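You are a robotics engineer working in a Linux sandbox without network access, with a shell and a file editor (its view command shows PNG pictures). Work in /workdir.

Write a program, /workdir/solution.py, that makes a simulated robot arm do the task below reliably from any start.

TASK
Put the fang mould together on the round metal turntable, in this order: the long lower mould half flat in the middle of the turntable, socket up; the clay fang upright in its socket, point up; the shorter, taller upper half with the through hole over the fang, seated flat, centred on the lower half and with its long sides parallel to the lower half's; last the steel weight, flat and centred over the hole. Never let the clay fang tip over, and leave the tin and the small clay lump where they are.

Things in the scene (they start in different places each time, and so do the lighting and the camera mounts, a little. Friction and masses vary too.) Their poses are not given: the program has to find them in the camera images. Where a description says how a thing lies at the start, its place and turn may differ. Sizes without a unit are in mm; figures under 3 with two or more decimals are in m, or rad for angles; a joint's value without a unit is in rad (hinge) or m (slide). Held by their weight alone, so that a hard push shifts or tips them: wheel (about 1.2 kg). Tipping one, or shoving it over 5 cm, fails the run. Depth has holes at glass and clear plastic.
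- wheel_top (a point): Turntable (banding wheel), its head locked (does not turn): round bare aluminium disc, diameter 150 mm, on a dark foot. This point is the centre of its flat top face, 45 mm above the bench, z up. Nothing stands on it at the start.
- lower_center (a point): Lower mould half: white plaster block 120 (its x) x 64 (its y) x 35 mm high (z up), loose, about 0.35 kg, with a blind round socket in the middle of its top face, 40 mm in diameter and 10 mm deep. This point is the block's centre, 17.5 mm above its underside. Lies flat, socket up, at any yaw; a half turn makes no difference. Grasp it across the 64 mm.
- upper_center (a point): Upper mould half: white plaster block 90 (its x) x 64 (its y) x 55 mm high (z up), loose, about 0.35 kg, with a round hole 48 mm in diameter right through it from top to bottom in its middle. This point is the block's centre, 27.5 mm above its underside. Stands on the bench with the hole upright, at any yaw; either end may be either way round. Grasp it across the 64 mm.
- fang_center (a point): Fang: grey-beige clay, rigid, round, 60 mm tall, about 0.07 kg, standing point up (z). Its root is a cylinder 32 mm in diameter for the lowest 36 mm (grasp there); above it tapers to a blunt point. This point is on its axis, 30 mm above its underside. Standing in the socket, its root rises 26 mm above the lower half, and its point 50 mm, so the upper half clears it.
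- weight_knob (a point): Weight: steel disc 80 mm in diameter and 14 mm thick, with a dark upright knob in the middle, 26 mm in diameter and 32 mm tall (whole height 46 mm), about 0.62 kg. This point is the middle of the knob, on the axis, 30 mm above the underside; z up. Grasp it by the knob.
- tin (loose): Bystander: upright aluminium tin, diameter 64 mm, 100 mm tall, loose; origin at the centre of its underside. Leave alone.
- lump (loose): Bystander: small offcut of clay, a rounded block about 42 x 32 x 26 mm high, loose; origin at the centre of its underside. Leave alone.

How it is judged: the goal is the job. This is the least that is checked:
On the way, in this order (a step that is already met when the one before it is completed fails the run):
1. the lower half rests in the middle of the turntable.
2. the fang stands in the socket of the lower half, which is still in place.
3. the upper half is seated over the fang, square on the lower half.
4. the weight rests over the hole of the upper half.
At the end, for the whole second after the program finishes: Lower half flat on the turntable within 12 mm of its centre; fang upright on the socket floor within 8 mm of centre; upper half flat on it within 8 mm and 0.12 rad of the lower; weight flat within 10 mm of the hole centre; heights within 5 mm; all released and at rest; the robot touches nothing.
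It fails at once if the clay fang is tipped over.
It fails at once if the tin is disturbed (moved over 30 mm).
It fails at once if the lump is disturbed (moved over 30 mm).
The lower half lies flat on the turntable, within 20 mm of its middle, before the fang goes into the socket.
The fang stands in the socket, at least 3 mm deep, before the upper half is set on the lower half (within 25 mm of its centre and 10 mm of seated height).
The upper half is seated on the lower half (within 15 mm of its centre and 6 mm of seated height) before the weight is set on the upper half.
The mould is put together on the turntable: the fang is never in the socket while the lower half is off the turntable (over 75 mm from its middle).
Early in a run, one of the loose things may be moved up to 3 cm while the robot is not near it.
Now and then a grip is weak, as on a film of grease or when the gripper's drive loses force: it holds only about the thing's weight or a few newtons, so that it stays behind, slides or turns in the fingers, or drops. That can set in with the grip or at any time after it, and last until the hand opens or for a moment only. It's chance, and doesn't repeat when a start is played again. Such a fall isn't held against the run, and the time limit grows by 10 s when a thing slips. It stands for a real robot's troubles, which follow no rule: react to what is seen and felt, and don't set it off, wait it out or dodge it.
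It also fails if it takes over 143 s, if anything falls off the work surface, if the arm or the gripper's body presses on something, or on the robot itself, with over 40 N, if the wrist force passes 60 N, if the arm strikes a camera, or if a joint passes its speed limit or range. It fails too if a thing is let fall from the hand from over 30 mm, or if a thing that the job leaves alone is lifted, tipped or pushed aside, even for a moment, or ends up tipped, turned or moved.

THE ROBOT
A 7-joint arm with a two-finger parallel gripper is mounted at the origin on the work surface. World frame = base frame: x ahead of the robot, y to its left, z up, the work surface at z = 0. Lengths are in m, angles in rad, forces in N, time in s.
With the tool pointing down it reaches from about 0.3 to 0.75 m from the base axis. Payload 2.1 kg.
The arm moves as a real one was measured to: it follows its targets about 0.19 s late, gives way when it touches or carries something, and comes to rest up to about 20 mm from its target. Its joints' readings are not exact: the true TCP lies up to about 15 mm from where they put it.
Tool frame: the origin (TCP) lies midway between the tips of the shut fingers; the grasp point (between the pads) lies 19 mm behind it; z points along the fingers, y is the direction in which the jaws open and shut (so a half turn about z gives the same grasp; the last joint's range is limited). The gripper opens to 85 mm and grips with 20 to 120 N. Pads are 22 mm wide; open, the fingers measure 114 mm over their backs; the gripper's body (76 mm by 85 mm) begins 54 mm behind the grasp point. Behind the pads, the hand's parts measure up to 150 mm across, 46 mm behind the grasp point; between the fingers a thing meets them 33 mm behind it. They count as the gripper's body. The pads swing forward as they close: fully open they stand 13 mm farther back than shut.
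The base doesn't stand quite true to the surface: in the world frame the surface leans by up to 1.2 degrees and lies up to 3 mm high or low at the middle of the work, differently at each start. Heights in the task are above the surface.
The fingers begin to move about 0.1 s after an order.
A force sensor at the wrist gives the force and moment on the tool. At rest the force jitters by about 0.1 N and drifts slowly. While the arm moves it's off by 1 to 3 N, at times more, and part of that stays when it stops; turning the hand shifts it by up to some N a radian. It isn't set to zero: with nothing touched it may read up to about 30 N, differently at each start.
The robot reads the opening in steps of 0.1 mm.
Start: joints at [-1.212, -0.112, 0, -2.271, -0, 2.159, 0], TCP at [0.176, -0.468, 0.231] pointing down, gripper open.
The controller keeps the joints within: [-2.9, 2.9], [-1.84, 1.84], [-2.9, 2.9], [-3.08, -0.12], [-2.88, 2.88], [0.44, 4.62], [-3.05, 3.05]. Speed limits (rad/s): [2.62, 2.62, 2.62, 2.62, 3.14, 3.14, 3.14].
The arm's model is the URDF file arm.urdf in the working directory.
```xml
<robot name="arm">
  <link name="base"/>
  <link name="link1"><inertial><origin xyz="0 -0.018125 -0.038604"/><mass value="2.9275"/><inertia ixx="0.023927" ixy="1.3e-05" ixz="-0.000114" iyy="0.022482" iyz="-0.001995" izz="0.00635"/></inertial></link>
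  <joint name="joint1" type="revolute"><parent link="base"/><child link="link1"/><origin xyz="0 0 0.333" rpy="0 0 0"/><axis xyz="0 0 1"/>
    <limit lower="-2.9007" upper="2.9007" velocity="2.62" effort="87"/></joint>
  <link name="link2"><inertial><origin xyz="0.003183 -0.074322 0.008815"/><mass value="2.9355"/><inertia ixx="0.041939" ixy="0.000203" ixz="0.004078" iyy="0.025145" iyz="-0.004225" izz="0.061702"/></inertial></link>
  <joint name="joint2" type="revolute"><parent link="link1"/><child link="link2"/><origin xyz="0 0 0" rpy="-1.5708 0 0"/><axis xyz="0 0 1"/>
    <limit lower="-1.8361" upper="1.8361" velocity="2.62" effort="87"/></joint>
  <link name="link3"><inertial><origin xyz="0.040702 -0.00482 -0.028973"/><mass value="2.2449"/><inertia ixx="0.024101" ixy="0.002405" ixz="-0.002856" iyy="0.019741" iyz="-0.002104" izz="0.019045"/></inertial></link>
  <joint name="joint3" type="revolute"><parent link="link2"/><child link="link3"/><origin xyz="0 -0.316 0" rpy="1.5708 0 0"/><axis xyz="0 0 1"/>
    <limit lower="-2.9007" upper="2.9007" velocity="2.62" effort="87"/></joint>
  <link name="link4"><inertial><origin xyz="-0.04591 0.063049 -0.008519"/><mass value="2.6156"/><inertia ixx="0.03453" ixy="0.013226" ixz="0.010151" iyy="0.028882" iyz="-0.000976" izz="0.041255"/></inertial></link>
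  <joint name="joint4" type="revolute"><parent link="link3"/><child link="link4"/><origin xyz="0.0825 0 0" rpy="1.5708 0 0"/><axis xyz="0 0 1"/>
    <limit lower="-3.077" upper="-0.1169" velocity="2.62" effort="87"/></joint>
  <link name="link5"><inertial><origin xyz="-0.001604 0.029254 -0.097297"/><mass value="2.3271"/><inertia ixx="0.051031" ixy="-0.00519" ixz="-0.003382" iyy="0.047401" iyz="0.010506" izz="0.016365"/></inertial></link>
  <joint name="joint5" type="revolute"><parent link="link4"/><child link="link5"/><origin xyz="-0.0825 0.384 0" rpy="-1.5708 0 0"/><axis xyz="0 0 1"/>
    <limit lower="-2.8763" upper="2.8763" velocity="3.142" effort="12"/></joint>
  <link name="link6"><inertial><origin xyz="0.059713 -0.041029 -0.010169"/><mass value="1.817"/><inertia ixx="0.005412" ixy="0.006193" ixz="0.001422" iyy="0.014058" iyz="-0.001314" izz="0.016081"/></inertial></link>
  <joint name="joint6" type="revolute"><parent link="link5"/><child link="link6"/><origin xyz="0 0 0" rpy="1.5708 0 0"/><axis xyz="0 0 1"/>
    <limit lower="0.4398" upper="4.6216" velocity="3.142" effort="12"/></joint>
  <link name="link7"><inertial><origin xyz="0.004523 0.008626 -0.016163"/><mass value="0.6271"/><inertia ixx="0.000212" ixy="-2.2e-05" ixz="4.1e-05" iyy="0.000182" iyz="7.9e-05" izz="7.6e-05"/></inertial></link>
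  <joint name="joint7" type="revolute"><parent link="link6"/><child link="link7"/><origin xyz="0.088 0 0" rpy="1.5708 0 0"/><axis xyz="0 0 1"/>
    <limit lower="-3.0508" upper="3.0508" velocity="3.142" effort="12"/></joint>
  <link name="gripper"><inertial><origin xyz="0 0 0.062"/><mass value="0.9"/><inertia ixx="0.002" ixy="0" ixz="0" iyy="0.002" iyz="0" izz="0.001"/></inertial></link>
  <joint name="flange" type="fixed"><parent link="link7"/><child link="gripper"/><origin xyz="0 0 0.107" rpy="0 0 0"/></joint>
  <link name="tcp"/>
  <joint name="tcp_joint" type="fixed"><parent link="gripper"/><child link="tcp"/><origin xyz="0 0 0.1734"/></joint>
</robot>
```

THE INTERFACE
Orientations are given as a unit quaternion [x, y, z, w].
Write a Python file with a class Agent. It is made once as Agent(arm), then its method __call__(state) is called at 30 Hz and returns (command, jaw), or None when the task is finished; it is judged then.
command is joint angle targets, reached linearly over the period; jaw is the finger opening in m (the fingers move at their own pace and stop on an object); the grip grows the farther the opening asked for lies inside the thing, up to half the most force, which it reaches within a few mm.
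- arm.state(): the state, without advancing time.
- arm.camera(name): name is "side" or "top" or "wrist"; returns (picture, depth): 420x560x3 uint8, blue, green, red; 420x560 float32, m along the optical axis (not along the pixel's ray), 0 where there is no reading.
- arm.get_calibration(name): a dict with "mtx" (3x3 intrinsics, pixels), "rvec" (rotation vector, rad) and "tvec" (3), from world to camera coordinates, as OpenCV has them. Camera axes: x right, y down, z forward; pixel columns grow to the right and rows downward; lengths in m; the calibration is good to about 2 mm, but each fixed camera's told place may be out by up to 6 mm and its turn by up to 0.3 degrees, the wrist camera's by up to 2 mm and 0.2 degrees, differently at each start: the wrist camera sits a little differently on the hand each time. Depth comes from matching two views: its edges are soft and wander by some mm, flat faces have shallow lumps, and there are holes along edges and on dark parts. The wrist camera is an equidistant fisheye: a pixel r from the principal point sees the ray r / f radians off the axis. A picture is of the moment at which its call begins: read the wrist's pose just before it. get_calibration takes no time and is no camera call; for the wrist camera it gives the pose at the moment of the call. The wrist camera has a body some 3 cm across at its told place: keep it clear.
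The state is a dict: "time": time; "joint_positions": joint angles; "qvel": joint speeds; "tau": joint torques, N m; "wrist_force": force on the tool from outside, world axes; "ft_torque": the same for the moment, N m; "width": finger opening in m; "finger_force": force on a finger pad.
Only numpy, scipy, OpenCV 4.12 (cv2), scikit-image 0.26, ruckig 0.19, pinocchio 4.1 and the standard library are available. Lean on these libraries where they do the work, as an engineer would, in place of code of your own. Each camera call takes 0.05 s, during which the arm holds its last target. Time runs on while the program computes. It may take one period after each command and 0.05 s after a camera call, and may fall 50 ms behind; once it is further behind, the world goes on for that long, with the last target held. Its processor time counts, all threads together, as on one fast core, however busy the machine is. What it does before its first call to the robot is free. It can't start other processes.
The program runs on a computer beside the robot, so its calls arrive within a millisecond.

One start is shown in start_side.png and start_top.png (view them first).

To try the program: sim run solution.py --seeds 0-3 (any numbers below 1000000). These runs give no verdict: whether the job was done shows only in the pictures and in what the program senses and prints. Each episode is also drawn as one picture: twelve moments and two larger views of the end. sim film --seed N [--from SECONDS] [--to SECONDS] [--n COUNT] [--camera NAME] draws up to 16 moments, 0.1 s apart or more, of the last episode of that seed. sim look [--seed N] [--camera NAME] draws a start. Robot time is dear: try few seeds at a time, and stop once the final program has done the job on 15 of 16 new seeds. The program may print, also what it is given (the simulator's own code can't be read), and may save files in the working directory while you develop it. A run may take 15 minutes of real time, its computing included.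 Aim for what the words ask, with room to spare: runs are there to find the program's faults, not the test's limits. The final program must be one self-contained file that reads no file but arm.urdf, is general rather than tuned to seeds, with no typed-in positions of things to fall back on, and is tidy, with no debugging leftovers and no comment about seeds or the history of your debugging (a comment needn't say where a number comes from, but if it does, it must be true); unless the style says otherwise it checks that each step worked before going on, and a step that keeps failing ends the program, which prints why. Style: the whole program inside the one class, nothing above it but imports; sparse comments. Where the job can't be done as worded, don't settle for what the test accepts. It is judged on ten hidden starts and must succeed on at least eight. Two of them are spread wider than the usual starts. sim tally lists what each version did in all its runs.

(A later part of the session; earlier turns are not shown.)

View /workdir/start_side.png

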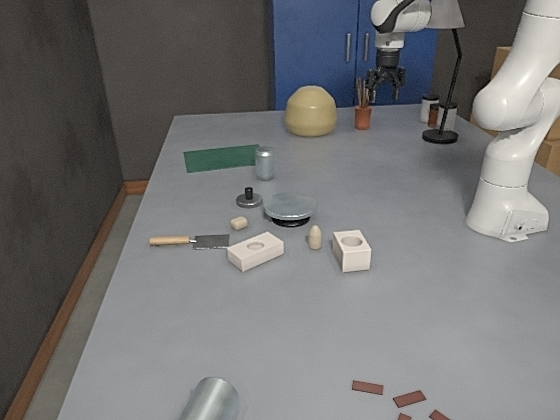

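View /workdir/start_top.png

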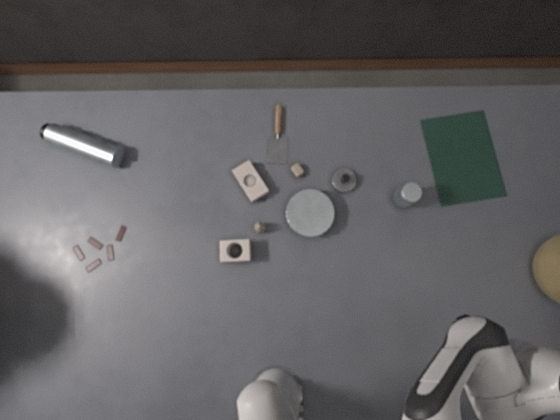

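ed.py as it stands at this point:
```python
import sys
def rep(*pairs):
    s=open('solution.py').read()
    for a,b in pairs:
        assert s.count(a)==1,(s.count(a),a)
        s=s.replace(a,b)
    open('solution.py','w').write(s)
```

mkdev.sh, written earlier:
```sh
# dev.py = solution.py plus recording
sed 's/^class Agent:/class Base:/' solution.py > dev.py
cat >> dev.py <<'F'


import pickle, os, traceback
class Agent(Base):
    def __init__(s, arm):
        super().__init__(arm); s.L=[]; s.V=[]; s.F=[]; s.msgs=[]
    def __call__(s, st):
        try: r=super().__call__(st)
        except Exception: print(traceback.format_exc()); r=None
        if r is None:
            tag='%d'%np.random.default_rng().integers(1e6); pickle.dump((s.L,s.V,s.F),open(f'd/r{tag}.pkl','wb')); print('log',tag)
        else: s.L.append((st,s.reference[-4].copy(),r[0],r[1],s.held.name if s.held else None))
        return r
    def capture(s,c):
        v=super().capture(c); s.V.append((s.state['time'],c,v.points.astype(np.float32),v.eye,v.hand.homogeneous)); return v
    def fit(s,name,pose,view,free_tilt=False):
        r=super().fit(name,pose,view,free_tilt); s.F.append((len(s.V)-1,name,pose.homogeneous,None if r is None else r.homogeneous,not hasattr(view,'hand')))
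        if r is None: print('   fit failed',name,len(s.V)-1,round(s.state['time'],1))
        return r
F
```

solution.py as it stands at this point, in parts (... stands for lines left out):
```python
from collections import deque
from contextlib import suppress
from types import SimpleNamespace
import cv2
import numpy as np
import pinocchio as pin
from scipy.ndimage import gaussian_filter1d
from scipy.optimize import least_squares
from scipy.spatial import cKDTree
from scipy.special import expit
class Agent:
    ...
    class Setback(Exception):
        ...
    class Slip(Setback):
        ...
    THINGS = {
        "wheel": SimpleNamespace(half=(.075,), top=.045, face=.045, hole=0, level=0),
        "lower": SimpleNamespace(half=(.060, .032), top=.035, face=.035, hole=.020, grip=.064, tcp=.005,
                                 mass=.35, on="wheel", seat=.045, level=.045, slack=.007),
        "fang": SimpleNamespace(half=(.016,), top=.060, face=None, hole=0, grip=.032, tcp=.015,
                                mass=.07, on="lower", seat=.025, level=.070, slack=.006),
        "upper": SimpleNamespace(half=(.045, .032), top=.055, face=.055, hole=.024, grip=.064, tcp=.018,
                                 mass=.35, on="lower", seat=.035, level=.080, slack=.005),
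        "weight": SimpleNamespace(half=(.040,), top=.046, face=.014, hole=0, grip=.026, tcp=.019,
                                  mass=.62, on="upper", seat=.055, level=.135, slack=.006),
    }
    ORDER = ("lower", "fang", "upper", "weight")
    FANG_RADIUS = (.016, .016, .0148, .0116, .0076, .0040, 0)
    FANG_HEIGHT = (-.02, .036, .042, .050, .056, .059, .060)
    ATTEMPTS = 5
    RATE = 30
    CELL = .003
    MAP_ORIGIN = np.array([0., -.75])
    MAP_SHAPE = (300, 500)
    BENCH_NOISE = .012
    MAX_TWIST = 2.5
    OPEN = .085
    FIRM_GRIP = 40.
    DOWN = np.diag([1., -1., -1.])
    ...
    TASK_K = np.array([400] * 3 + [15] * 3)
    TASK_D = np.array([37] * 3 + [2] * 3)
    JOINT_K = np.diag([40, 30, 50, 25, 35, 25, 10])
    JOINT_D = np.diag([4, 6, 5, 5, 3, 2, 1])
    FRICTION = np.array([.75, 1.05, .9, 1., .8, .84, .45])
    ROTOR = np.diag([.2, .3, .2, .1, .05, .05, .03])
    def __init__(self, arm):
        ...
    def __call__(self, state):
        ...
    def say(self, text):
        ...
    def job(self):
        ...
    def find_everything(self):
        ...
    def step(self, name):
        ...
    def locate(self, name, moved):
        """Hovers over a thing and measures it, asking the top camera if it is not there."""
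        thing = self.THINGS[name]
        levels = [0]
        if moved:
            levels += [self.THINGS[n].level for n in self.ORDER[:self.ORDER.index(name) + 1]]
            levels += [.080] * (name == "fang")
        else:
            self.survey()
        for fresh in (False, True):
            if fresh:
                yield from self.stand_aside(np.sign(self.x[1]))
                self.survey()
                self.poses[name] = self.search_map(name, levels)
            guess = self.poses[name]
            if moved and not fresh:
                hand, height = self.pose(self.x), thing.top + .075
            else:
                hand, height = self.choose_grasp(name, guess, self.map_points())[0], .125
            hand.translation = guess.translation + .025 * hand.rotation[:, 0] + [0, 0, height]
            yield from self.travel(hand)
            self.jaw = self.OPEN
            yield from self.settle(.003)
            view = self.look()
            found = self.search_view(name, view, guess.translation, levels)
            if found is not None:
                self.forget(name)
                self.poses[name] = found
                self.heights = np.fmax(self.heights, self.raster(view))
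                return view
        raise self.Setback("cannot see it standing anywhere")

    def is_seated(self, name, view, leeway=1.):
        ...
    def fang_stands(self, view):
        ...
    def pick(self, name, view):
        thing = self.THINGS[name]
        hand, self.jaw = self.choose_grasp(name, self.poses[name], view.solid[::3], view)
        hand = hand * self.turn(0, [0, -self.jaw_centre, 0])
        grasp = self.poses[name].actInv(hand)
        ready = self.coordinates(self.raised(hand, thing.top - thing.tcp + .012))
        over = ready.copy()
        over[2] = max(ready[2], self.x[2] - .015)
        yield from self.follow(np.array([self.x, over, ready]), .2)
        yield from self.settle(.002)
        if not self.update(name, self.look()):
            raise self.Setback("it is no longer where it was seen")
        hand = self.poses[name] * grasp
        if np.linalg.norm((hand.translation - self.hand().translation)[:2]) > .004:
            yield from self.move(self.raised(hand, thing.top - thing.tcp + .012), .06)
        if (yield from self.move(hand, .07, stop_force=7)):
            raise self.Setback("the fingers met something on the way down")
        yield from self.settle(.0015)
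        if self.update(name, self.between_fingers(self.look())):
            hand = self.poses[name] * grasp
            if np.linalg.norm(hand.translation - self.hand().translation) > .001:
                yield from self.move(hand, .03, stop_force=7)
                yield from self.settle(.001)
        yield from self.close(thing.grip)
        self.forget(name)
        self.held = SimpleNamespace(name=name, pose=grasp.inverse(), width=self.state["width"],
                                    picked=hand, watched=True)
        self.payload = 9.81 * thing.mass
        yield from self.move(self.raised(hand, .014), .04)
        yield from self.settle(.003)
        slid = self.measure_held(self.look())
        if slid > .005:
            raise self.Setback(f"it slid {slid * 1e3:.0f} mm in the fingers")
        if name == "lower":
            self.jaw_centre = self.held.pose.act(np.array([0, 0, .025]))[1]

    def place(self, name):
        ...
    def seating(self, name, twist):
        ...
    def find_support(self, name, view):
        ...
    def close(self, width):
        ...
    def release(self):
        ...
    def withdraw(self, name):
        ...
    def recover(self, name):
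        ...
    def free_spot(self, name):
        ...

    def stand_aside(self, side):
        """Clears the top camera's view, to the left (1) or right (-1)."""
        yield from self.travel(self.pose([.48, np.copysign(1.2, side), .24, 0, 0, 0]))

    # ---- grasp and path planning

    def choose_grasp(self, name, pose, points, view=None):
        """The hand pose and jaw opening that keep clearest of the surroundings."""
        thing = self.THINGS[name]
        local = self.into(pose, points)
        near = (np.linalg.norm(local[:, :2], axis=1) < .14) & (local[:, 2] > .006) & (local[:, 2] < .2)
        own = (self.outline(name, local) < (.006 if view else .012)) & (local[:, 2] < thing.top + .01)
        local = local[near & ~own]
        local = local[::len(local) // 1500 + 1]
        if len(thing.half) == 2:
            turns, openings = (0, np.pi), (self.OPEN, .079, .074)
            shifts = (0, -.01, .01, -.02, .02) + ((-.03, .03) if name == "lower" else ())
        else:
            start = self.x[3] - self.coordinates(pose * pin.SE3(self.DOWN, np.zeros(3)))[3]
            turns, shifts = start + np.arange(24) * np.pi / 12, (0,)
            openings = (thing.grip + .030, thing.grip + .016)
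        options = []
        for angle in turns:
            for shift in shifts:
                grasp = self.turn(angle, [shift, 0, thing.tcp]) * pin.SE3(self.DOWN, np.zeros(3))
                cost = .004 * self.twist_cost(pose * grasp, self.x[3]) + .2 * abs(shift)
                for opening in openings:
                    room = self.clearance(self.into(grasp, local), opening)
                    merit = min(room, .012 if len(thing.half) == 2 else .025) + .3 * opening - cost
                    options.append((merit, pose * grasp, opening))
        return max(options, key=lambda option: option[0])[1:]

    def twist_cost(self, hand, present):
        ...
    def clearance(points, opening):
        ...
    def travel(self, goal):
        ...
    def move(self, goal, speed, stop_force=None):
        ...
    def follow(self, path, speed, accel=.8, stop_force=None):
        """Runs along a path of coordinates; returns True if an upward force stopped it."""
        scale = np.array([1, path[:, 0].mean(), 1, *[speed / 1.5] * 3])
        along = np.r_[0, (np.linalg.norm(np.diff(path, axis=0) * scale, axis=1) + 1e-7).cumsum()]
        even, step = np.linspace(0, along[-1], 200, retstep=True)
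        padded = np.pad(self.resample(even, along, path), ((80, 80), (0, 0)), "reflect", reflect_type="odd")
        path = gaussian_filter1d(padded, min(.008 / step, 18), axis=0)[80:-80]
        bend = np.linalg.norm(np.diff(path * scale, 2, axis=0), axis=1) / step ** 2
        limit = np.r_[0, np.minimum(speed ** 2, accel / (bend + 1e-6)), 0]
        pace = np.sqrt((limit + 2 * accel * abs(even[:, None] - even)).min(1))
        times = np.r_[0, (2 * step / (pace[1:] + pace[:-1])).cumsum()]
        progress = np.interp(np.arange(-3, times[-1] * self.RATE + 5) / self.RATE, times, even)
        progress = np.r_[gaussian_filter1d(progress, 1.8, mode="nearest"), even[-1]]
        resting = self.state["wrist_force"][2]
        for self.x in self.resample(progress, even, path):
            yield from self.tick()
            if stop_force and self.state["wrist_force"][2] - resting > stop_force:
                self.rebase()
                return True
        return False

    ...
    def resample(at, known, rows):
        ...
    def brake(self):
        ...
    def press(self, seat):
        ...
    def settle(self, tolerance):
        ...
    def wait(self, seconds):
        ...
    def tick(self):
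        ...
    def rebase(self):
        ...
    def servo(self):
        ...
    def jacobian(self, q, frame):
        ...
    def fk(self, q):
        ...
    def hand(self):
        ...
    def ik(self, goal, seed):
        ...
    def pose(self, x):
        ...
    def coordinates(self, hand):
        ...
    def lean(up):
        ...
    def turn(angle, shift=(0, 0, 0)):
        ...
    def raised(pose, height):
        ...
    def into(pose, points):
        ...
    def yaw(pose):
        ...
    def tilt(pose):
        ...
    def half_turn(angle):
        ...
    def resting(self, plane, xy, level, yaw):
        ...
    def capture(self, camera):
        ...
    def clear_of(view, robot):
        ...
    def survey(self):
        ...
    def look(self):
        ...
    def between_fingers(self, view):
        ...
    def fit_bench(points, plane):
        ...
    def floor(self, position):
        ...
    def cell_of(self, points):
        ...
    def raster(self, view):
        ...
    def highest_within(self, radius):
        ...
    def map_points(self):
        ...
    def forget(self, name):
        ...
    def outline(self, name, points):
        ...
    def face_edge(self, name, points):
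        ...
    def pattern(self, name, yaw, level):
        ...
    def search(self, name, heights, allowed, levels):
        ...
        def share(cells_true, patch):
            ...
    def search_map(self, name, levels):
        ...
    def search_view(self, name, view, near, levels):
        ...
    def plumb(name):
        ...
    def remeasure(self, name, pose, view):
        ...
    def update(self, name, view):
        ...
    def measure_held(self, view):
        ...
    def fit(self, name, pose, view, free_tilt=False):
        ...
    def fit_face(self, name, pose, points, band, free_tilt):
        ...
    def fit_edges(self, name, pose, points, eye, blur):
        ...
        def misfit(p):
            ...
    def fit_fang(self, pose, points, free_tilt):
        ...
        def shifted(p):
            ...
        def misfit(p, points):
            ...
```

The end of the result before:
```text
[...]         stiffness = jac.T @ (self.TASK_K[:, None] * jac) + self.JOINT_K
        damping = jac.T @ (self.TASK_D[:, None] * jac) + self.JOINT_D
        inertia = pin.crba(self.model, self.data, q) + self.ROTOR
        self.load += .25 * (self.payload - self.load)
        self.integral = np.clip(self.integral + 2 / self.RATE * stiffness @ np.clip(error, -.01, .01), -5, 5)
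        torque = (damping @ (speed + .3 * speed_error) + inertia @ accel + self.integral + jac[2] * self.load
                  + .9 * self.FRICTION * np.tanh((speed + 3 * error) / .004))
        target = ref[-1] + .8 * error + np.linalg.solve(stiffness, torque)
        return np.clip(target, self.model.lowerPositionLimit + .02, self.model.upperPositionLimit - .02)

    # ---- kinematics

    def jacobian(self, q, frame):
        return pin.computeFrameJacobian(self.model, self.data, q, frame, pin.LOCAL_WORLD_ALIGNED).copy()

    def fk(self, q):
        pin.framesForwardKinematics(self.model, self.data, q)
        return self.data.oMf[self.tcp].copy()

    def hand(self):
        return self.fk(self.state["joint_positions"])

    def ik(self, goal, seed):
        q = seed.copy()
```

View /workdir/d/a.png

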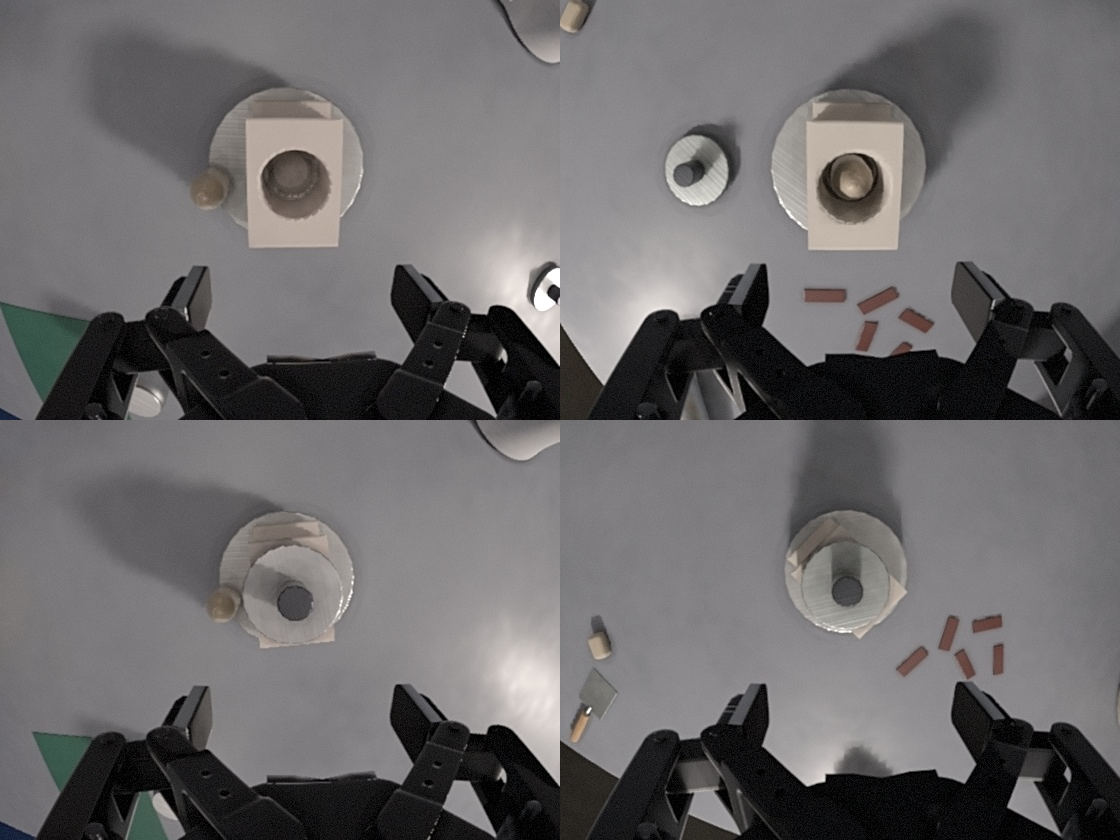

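```bash
cd /workdir; sim film --seed 11 --from 65.2 --to 66.7 --n 16 --camera wrist
```

```text
picture: /workdir/pics/part_2_11.png
```

View /workdir/pics/part_2_11.png

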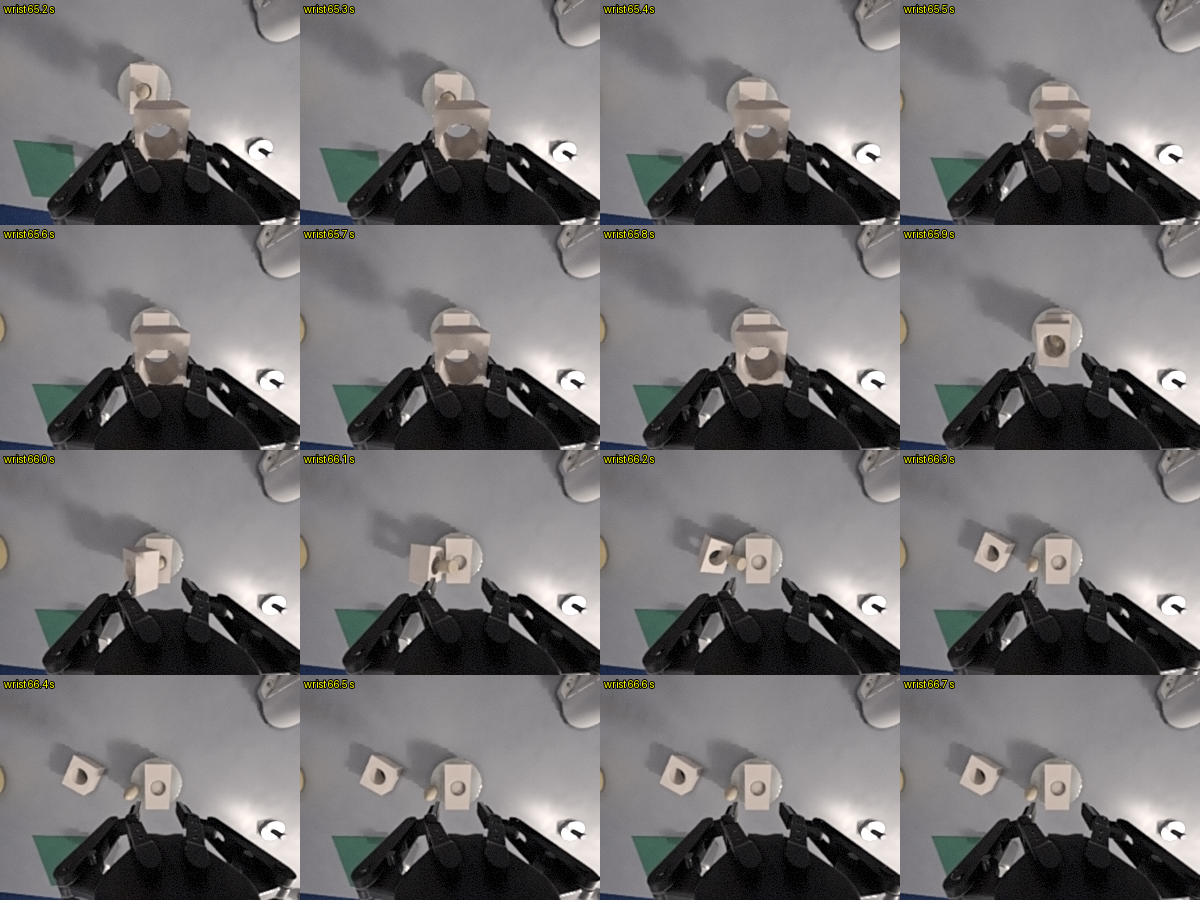

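```bash
cd /workdir; python - <<'E'
from ed import rep
rep(
("        for self.x in self.resample(progress, even, path):\n","        for x in self.resample(progress, even, path):\n            self.x = x\n"),
("def choose_grasp(self, name, pose, points, view=None):","def choose_grasp(self, name, pose, points, margin):"),
("(.006 if view else .012)","margin"),
("view.solid[::3], view)","view.solid[::3], .006)"),
("self.map_points())[0]","self.map_points(), .012)[0]"),
)
E
sim run solution.py --seeds 100-103
```

```text
seed 100: ran (66.43 s, 3.19 s of it while the program computed)
  peaks (forces smoothed over 0.04 s; joint_speed as a share of its limit): {'wrist_N': 8.08, 'joint_speed': 0.58}
  printed:
      17.0 s  lower on wheel: 0.3 mm off centre, +0.0 mm high
      32.5 s  fang on lower: 0.9 mm off centre, -0.2 mm high
      49.5 s  upper on lower: 0.6 mm off centre, +0.1 mm high, turned +0.005 rad
      64.7 s  weight on upper: 0.5 mm off centre, -0.0 mm high
      64.7 s  upper on lower: 0.7 mm off centre, +0.1 mm high, turned +0.022 rad
      64.7 s  lower on wheel: 1.4 mm off centre, +0.1 mm high
      64.7 s  the mould is assembled
seed 101: ran (83.61 s, 3.76 s of it while the program computed)
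  peaks (forces smoothed over 0.04 s; joint_speed as a share of its limit): {'wrist_N': 9.29, 'joint_speed': 0.44}
  printed:
       7.8 s  lower: the grip has gone weak
      15.7 s  lower: the grip has gone weak
      32.3 s  lower on wheel: 0.1 mm off centre, -0.0 mm high
      49.8 s  fang on lower: 1.2 mm off centre, -0.1 mm high
      66.7 s  upper on lower: 1.6 mm off centre, -0.3 mm high, turned -0.011 rad
      81.9 s  weight on upper: 0.3 mm off centre, -0.1 mm high
      81.9 s  upper on lower: 1.2 mm off centre, +0.0 mm high, turned +0.021 rad
      81.9 s  lower on wheel: 0.8 mm off centre, -0.0 mm high
      81.9 s  the mould is assembled
seed 102: ran (69.06 s, 3.42 s of it while the program computed)
  peaks (forces smoothed over 0.04 s; joint_speed as a share of its limit): {'wrist_N': 9.15, 'joint_speed': 0.39}
  printed:
      16.6 s  lower on wheel: 0.3 mm off centre, +0.0 mm high
      33.5 s  fang on lower: 0.5 mm off centre, -0.2 mm high
      51.3 s  upper on lower: 0.7 mm off centre, -0.1 mm high, turned -0.000 rad
      67.3 s  weight on upper: 0.3 mm off centre, +0.1 mm high
      67.3 s  upper on lower: 0.9 mm off centre, -0.1 mm high, turned +0.008 rad
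      67.3 s  lower on wheel: 0.5 mm off centre, +0.1 mm high
      67.3 s  the mould is assembled
seed 103: ran (72.15 s, 3.02 s of it while the program computed)
  peaks (forces smoothed over 0.04 s; joint_speed as a share of its limit): {'wrist_N': 6.6, 'joint_speed': 0.35}
  printed:
      17.4 s  lower on wheel: 0.9 mm off centre, -0.1 mm high
      36.9 s  fang on lower: 0.6 mm off centre, -0.3 mm high
      54.9 s  upper on lower: 0.8 mm off centre, -0.2 mm high, turned -0.006 rad
      70.4 s  weight on upper: 0.8 mm off centre, -0.1 mm high
      70.4 s  upper on lower: 1.9 mm off centre, -0.1 mm high, turned -0.015 rad
      70.4 s  lower on wheel: 1.5 mm off centre, -0.0 mm high
      70.4 s  the mould is assembled
seed 100 drawn, picture: /workdir/pics/film_26_100.png
seed 101 drawn, picture: /workdir/pics/film_26_101.png
seed 102 drawn, picture: /workdir/pics/film_26_102.png
seed 103 drawn, picture: /workdir/pics/film_26_103.png
4 run
```

```bash
cd /workdir; sim run solution.py --seeds 104-107
```

```text
seed 104: ran (78.33 s, 3.42 s of it while the program computed)
  peaks (forces smoothed over 0.04 s; joint_speed as a share of its limit): {'wrist_N': 9.02, 'joint_speed': 0.46}
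  printed:
       7.5 s  lower: the grip has gone weak
      24.7 s  lower on wheel: 0.8 mm off centre, -0.1 mm high
      40.5 s  fang on lower: 0.6 mm off centre, -0.4 mm high
      60.5 s  upper on lower: 0.2 mm off centre, -0.2 mm high, turned +0.015 rad
      76.6 s  weight on upper: 0.6 mm off centre, -0.0 mm high
      76.6 s  upper on lower: 1.9 mm off centre, +0.0 mm high, turned +0.026 rad
      76.6 s  lower on wheel: 0.8 mm off centre, -0.1 mm high
      76.6 s  the mould is assembled
seed 105: ran (80.5 s, 3.58 s of it while the program computed)
  peaks (forces smoothed over 0.04 s; joint_speed as a share of its limit): {'wrist_N': 7.69, 'joint_speed': 0.44}
  printed:
      15.9 s  lower on wheel: 0.8 mm off centre, -0.0 mm high
      32.5 s  fang on lower: 0.9 mm off centre, -0.4 mm high
      42.8 s  upper: the grip has gone weak
      63.9 s  upper on lower: 1.1 mm off centre, -0.3 mm high, turned +0.006 rad
      78.8 s  weight on upper: 0.9 mm off centre, +0.0 mm high
      78.8 s  upper on lower: 0.7 mm off centre, -0.2 mm high, turned +0.015 rad
      78.8 s  lower on wheel: 2.1 mm off centre, -0.1 mm high
      78.8 s  the mould is assembled
seed 106: ran (69.6 s, 3.17 s of it while the program computed)
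  peaks (forces smoothed over 0.04 s; joint_speed as a share of its limit): {'wrist_N': 9.68, 'joint_speed': 0.37}
  printed:
      16.1 s  lower on wheel: 0.2 mm off centre, +0.0 mm high
      33.4 s  fang on lower: 0.5 mm off centre, -0.0 mm high
      52.8 s  upper on lower: 0.5 mm off centre, -0.2 mm high, turned +0.003 rad
      67.9 s  weight on upper: 1.1 mm off centre, -0.0 mm high
      67.9 s  upper on lower: 1.5 mm off centre, -0.0 mm high, turned +0.032 rad
      67.9 s  lower on wheel: 2.9 mm off centre, +0.0 mm high
      67.9 s  the mould is assembled
seed 107: ran (67.32 s, 3.12 s of it while the program computed)
  peaks (forces smoothed over 0.04 s; joint_speed as a share of its limit): {'wrist_N': 6.8, 'joint_speed': 0.46}
  printed:
      16.1 s  lower on wheel: 0.5 mm off centre, +0.1 mm high
      32.9 s  fang on lower: 0.7 mm off centre, -0.2 mm high
      50.4 s  upper on lower: 1.0 mm off centre, -0.0 mm high, turned +0.001 rad
      65.6 s  weight on upper: 0.6 mm off centre, +0.1 mm high
      65.6 s  upper on lower: 1.2 mm off centre, +0.1 mm high, turned +0.002 rad
      65.6 s  lower on wheel: 0.6 mm off centre, +0.0 mm high
      65.6 s  the mould is assembled
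seed 104 drawn, picture: /workdir/pics/film_30_104.png
seed 105 drawn, picture: /workdir/pics/film_30_105.png
seed 106 drawn, picture: /workdir/pics/film_30_106.png
seed 107 drawn, picture: /workdir/pics/film_30_107.png
4 run
```

```bash
cd /workdir; sim run solution.py --seeds 108-111
```

```text
seed 108: ran (68.88 s, 3.14 s of it while the program computed)
  peaks (forces smoothed over 0.04 s; joint_speed as a share of its limit): {'wrist_N': 9.5, 'joint_speed': 0.33}
  printed:
      16.0 s  lower on wheel: 0.3 mm off centre, -0.1 mm high
      33.1 s  fang on lower: 1.1 mm off centre, -0.3 mm high
      51.2 s  upper on lower: 1.2 mm off centre, -0.5 mm high, turned -0.002 rad
      67.2 s  weight on upper: 1.4 mm off centre, -0.0 mm high
      67.2 s  upper on lower: 0.1 mm off centre, -0.3 mm high, turned +0.011 rad
      67.2 s  lower on wheel: 0.8 mm off centre, -0.1 mm high
      67.2 s  the mould is assembled
seed 109: ran (96.72 s, 3.71 s of it while the program computed)
  peaks (forces smoothed over 0.04 s; joint_speed as a share of its limit): {'wrist_N': 9.43, 'joint_speed': 0.43}
  printed:
      19.6 s  lower on wheel: 0.3 mm off centre, -0.0 mm high
      28.2 s  fang: the grip has gone weak
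      42.3 s  fang: the grip has gone weak
      62.2 s  fang on lower: 1.3 mm off centre, -0.1 mm high
      80.1 s  upper on lower: 0.7 mm off centre, -0.2 mm high, turned -0.006 rad
      95.0 s  weight on upper: 0.6 mm off centre, -0.0 mm high
      95.0 s  upper on lower: 1.4 mm off centre, +0.1 mm high, turned +0.029 rad
      95.0 s  lower on wheel: 1.6 mm off centre, +0.0 mm high
      95.0 s  the mould is assembled
seed 110: ran (69.46 s, 3.41 s of it while the program computed)
  peaks (forces smoothed over 0.04 s; joint_speed as a share of its limit): {'wrist_N': 8.38, 'joint_speed': 0.42}
  printed:
      18.8 s  lower on wheel: 0.5 mm off centre, +0.1 mm high
      34.2 s  fang on lower: 0.5 mm off centre, +0.1 mm high
      52.4 s  upper on lower: 0.7 mm off centre, -0.0 mm high, turned +0.004 rad
      67.7 s  weight on upper: 0.5 mm off centre, +0.2 mm high
      67.7 s  upper on lower: 0.9 mm off centre, -0.0 mm high, turned -0.006 rad
      67.7 s  lower on wheel: 0.9 mm off centre, +0.1 mm high
      67.7 s  the mould is assembled
seed 111: ran (65.44 s, 3.16 s of it while the program computed)
  peaks (forces smoothed over 0.04 s; joint_speed as a share of its limit): {'wrist_N': 6.44, 'joint_speed': 0.36}
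  printed:
      16.0 s  lower on wheel: 0.7 mm off centre, -0.0 mm high
      31.8 s  fang on lower: 0.7 mm off centre, -0.0 mm high
      49.4 s  upper on lower: 1.1 mm off centre, -0.2 mm high, turned -0.001 rad
      63.7 s  weight on upper: 0.6 mm off centre, -0.0 mm high
      63.7 s  upper on lower: 1.9 mm off centre, -0.2 mm high, turned +0.017 rad
      63.7 s  lower on wheel: 0.6 mm off centre, +0.1 mm high
      63.7 s  the mould is assembled
seed 108 drawn, picture: /workdir/pics/film_34_108.png
seed 109 drawn, picture: /workdir/pics/film_34_109.png
seed 110 drawn, picture: /workdir/pics/film_34_110.png
seed 111 drawn, picture: /workdir/pics/film_34_111.png
4 run
```

```bash
cd /workdir; sim run solution.py --seeds 112-115; sim tally | tail -3; python - <<'E'
import cv2,glob,numpy as np
ims=[cv2.resize(cv2.imread(glob.glob(f'pics/film_*_{s}.png')[0])[675:],None,fx=.5,fy=.5,interpolation=cv2.INTER_AREA) for s in range(100,116)]
ims+= [np.zeros_like(ims[0])]*2
cv2.imwrite('d/a.png',np.vstack([np.hstack(ims[i:i+3]) for i in range(0,18,3)]))
E
```

View /workdir/d/a.png

```text
seed 112: ran (90.83 s, 3.75 s of it while the program computed)
  peaks (forces smoothed over 0.04 s; joint_speed as a share of its limit): {'wrist_N': 7.63, 'joint_speed': 0.56}
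  printed:
      18.2 s  lower on wheel: 1.1 mm off centre, +0.1 mm high
      27.7 s  fang: the grip has gone weak
      37.8 s  fang: the grip has gone weak
      55.5 s  fang on lower: 0.6 mm off centre, -0.2 mm high
      73.0 s  upper on lower: 0.7 mm off centre, -0.2 mm high, turned +0.010 rad
      89.1 s  weight on upper: 1.1 mm off centre, +0.1 mm high
      89.1 s  upper on lower: 0.6 mm off centre, -0.1 mm high, turned +0.012 rad
      89.1 s  lower on wheel: 0.8 mm off centre, +0.1 mm high
      89.1 s  the mould is assembled
seed 113: ran (73.9 s, 3.23 s of it while the program computed)
  peaks (forces smoothed over 0.04 s; joint_speed as a share of its limit): {'wrist_N': 10.01, 'joint_speed': 0.32}
  printed:
       6.9 s  lower: the grip has gone weak
      23.8 s  lower on wheel: 0.9 mm off centre, +0.1 mm high
      40.4 s  fang on lower: 0.7 mm off centre, +0.1 mm high
      57.0 s  upper on lower: 0.7 mm off centre, +0.0 mm high, turned +0.001 rad
      72.2 s  weight on upper: 0.9 mm off centre, +0.0 mm high
      72.2 s  upper on lower: 0.7 mm off centre, +0.3 mm high, turned +0.016 rad
      72.2 s  lower on wheel: 1.4 mm off centre, +0.1 mm high
      72.2 s  the mould is assembled
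seed 114: ran (73.59 s, 3.08 s of it while the program computed)
  peaks (forces smoothed over 0.04 s; joint_speed as a share of its limit): {'wrist_N': 6.32, 'joint_speed': 0.41}
  printed:
      17.5 s  lower on wheel: 0.4 mm off centre, -0.0 mm high
      32.9 s  fang on lower: 0.1 mm off centre, -0.5 mm high
      38.9 s  upper: the grip has gone weak
      57.6 s  upper on lower: 0.8 mm off centre, -0.2 mm high, turned +0.007 rad
      71.9 s  weight on upper: 1.1 mm off centre, +0.0 mm high
      71.9 s  upper on lower: 1.4 mm off centre, -0.1 mm high, turned +0.012 rad
      71.9 s  lower on wheel: 0.6 mm off centre, +0.1 mm high
      71.9 s  the mould is assembled
seed 115: ran (65.99 s, 3.23 s of it while the program computed)
  peaks (forces smoothed over 0.04 s; joint_speed as a share of its limit): {'wrist_N': 7.72, 'joint_speed': 0.42}
  printed:
      15.9 s  lower on wheel: 0.5 mm off centre, +0.1 mm high
      30.9 s  fang on lower: 1.2 mm off centre, +0.1 mm high
      48.8 s  upper on lower: 0.3 mm off centre, -0.1 mm high, turned +0.003 rad
      64.3 s  weight on upper: 1.0 mm off centre, +0.0 mm high
      64.3 s  upper on lower: 1.4 mm off centre, +0.2 mm high, turned +0.031 rad
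      64.3 s  lower on wheel: 1.1 mm off centre, +0.1 mm high
      64.3 s  the mould is assembled
seed 112 drawn, picture: /workdir/pics/film_38_112.png
seed 113 drawn, picture: /workdir/pics/film_38_113.png
seed 114 drawn, picture: /workdir/pics/film_38_114.png
seed 115 drawn, picture: /workdir/pics/film_38_115.png
4 run
version 8, inj1.py: 1 runs, on seeds 11; peak wrist force 8 N, highest fall 46 mm, largest shift of a thing to be left alone 0 mm
version 9, inj2.py: 1 runs, on seeds 12; peak wrist force 7 N, highest fall 36 mm, largest shift of a thing to be left alone 0 mm
version 10, solution.py as it stands: 16 runs, on seeds 100-115; peak wrist force 10 N, highest fall 0 mm, largest shift of a thing to be left alone 0 mm
```

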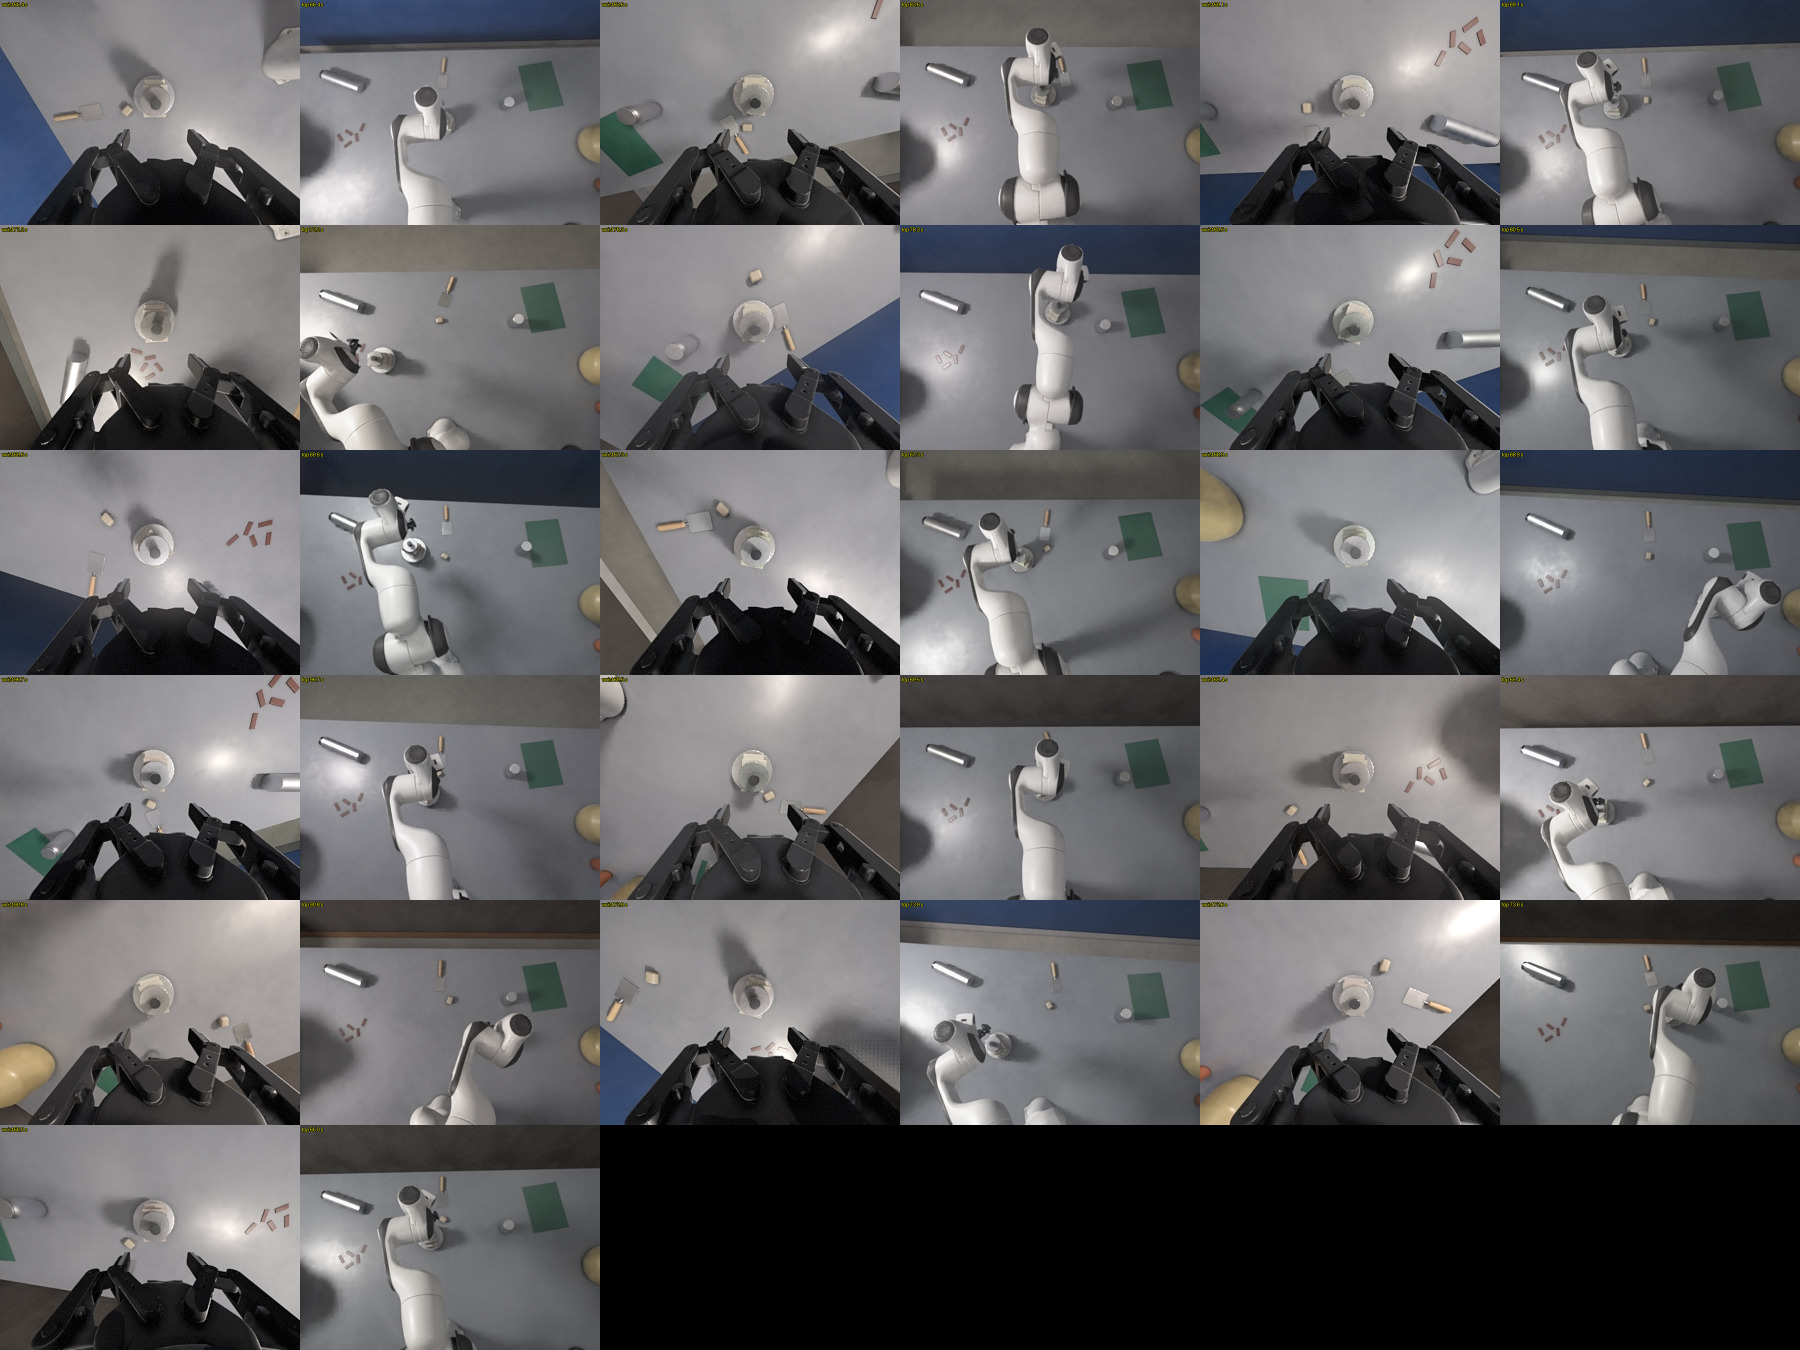

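```bash
cd /workdir; rm -rf d __pycache__ an.py an2.py cap.py ctl.py dev.py e1.py ed.py id.py inj1.py inj2.py mkdev.sh old.py p1.py p2.py t1.py t2.py t3.py tail.txt v.py; ls; grep -niE "seed|debug" solution.py; sim tally | tail -1
```

```text
arm.urdf
pics
solution.py
start_side.png
start_top.png
560:    def ik(self, goal, seed):
561:        q = seed.copy()
568:        return seed + np.clip(q - seed, -2.2 / self.RATE, 2.2 / self.RATE)
version 10, solution.py as it stands: 16 runs, on seeds 100-115; peak wrist force 10 N, highest fall 0 mm, largest shift of a thing to be left alone 0 mm
```

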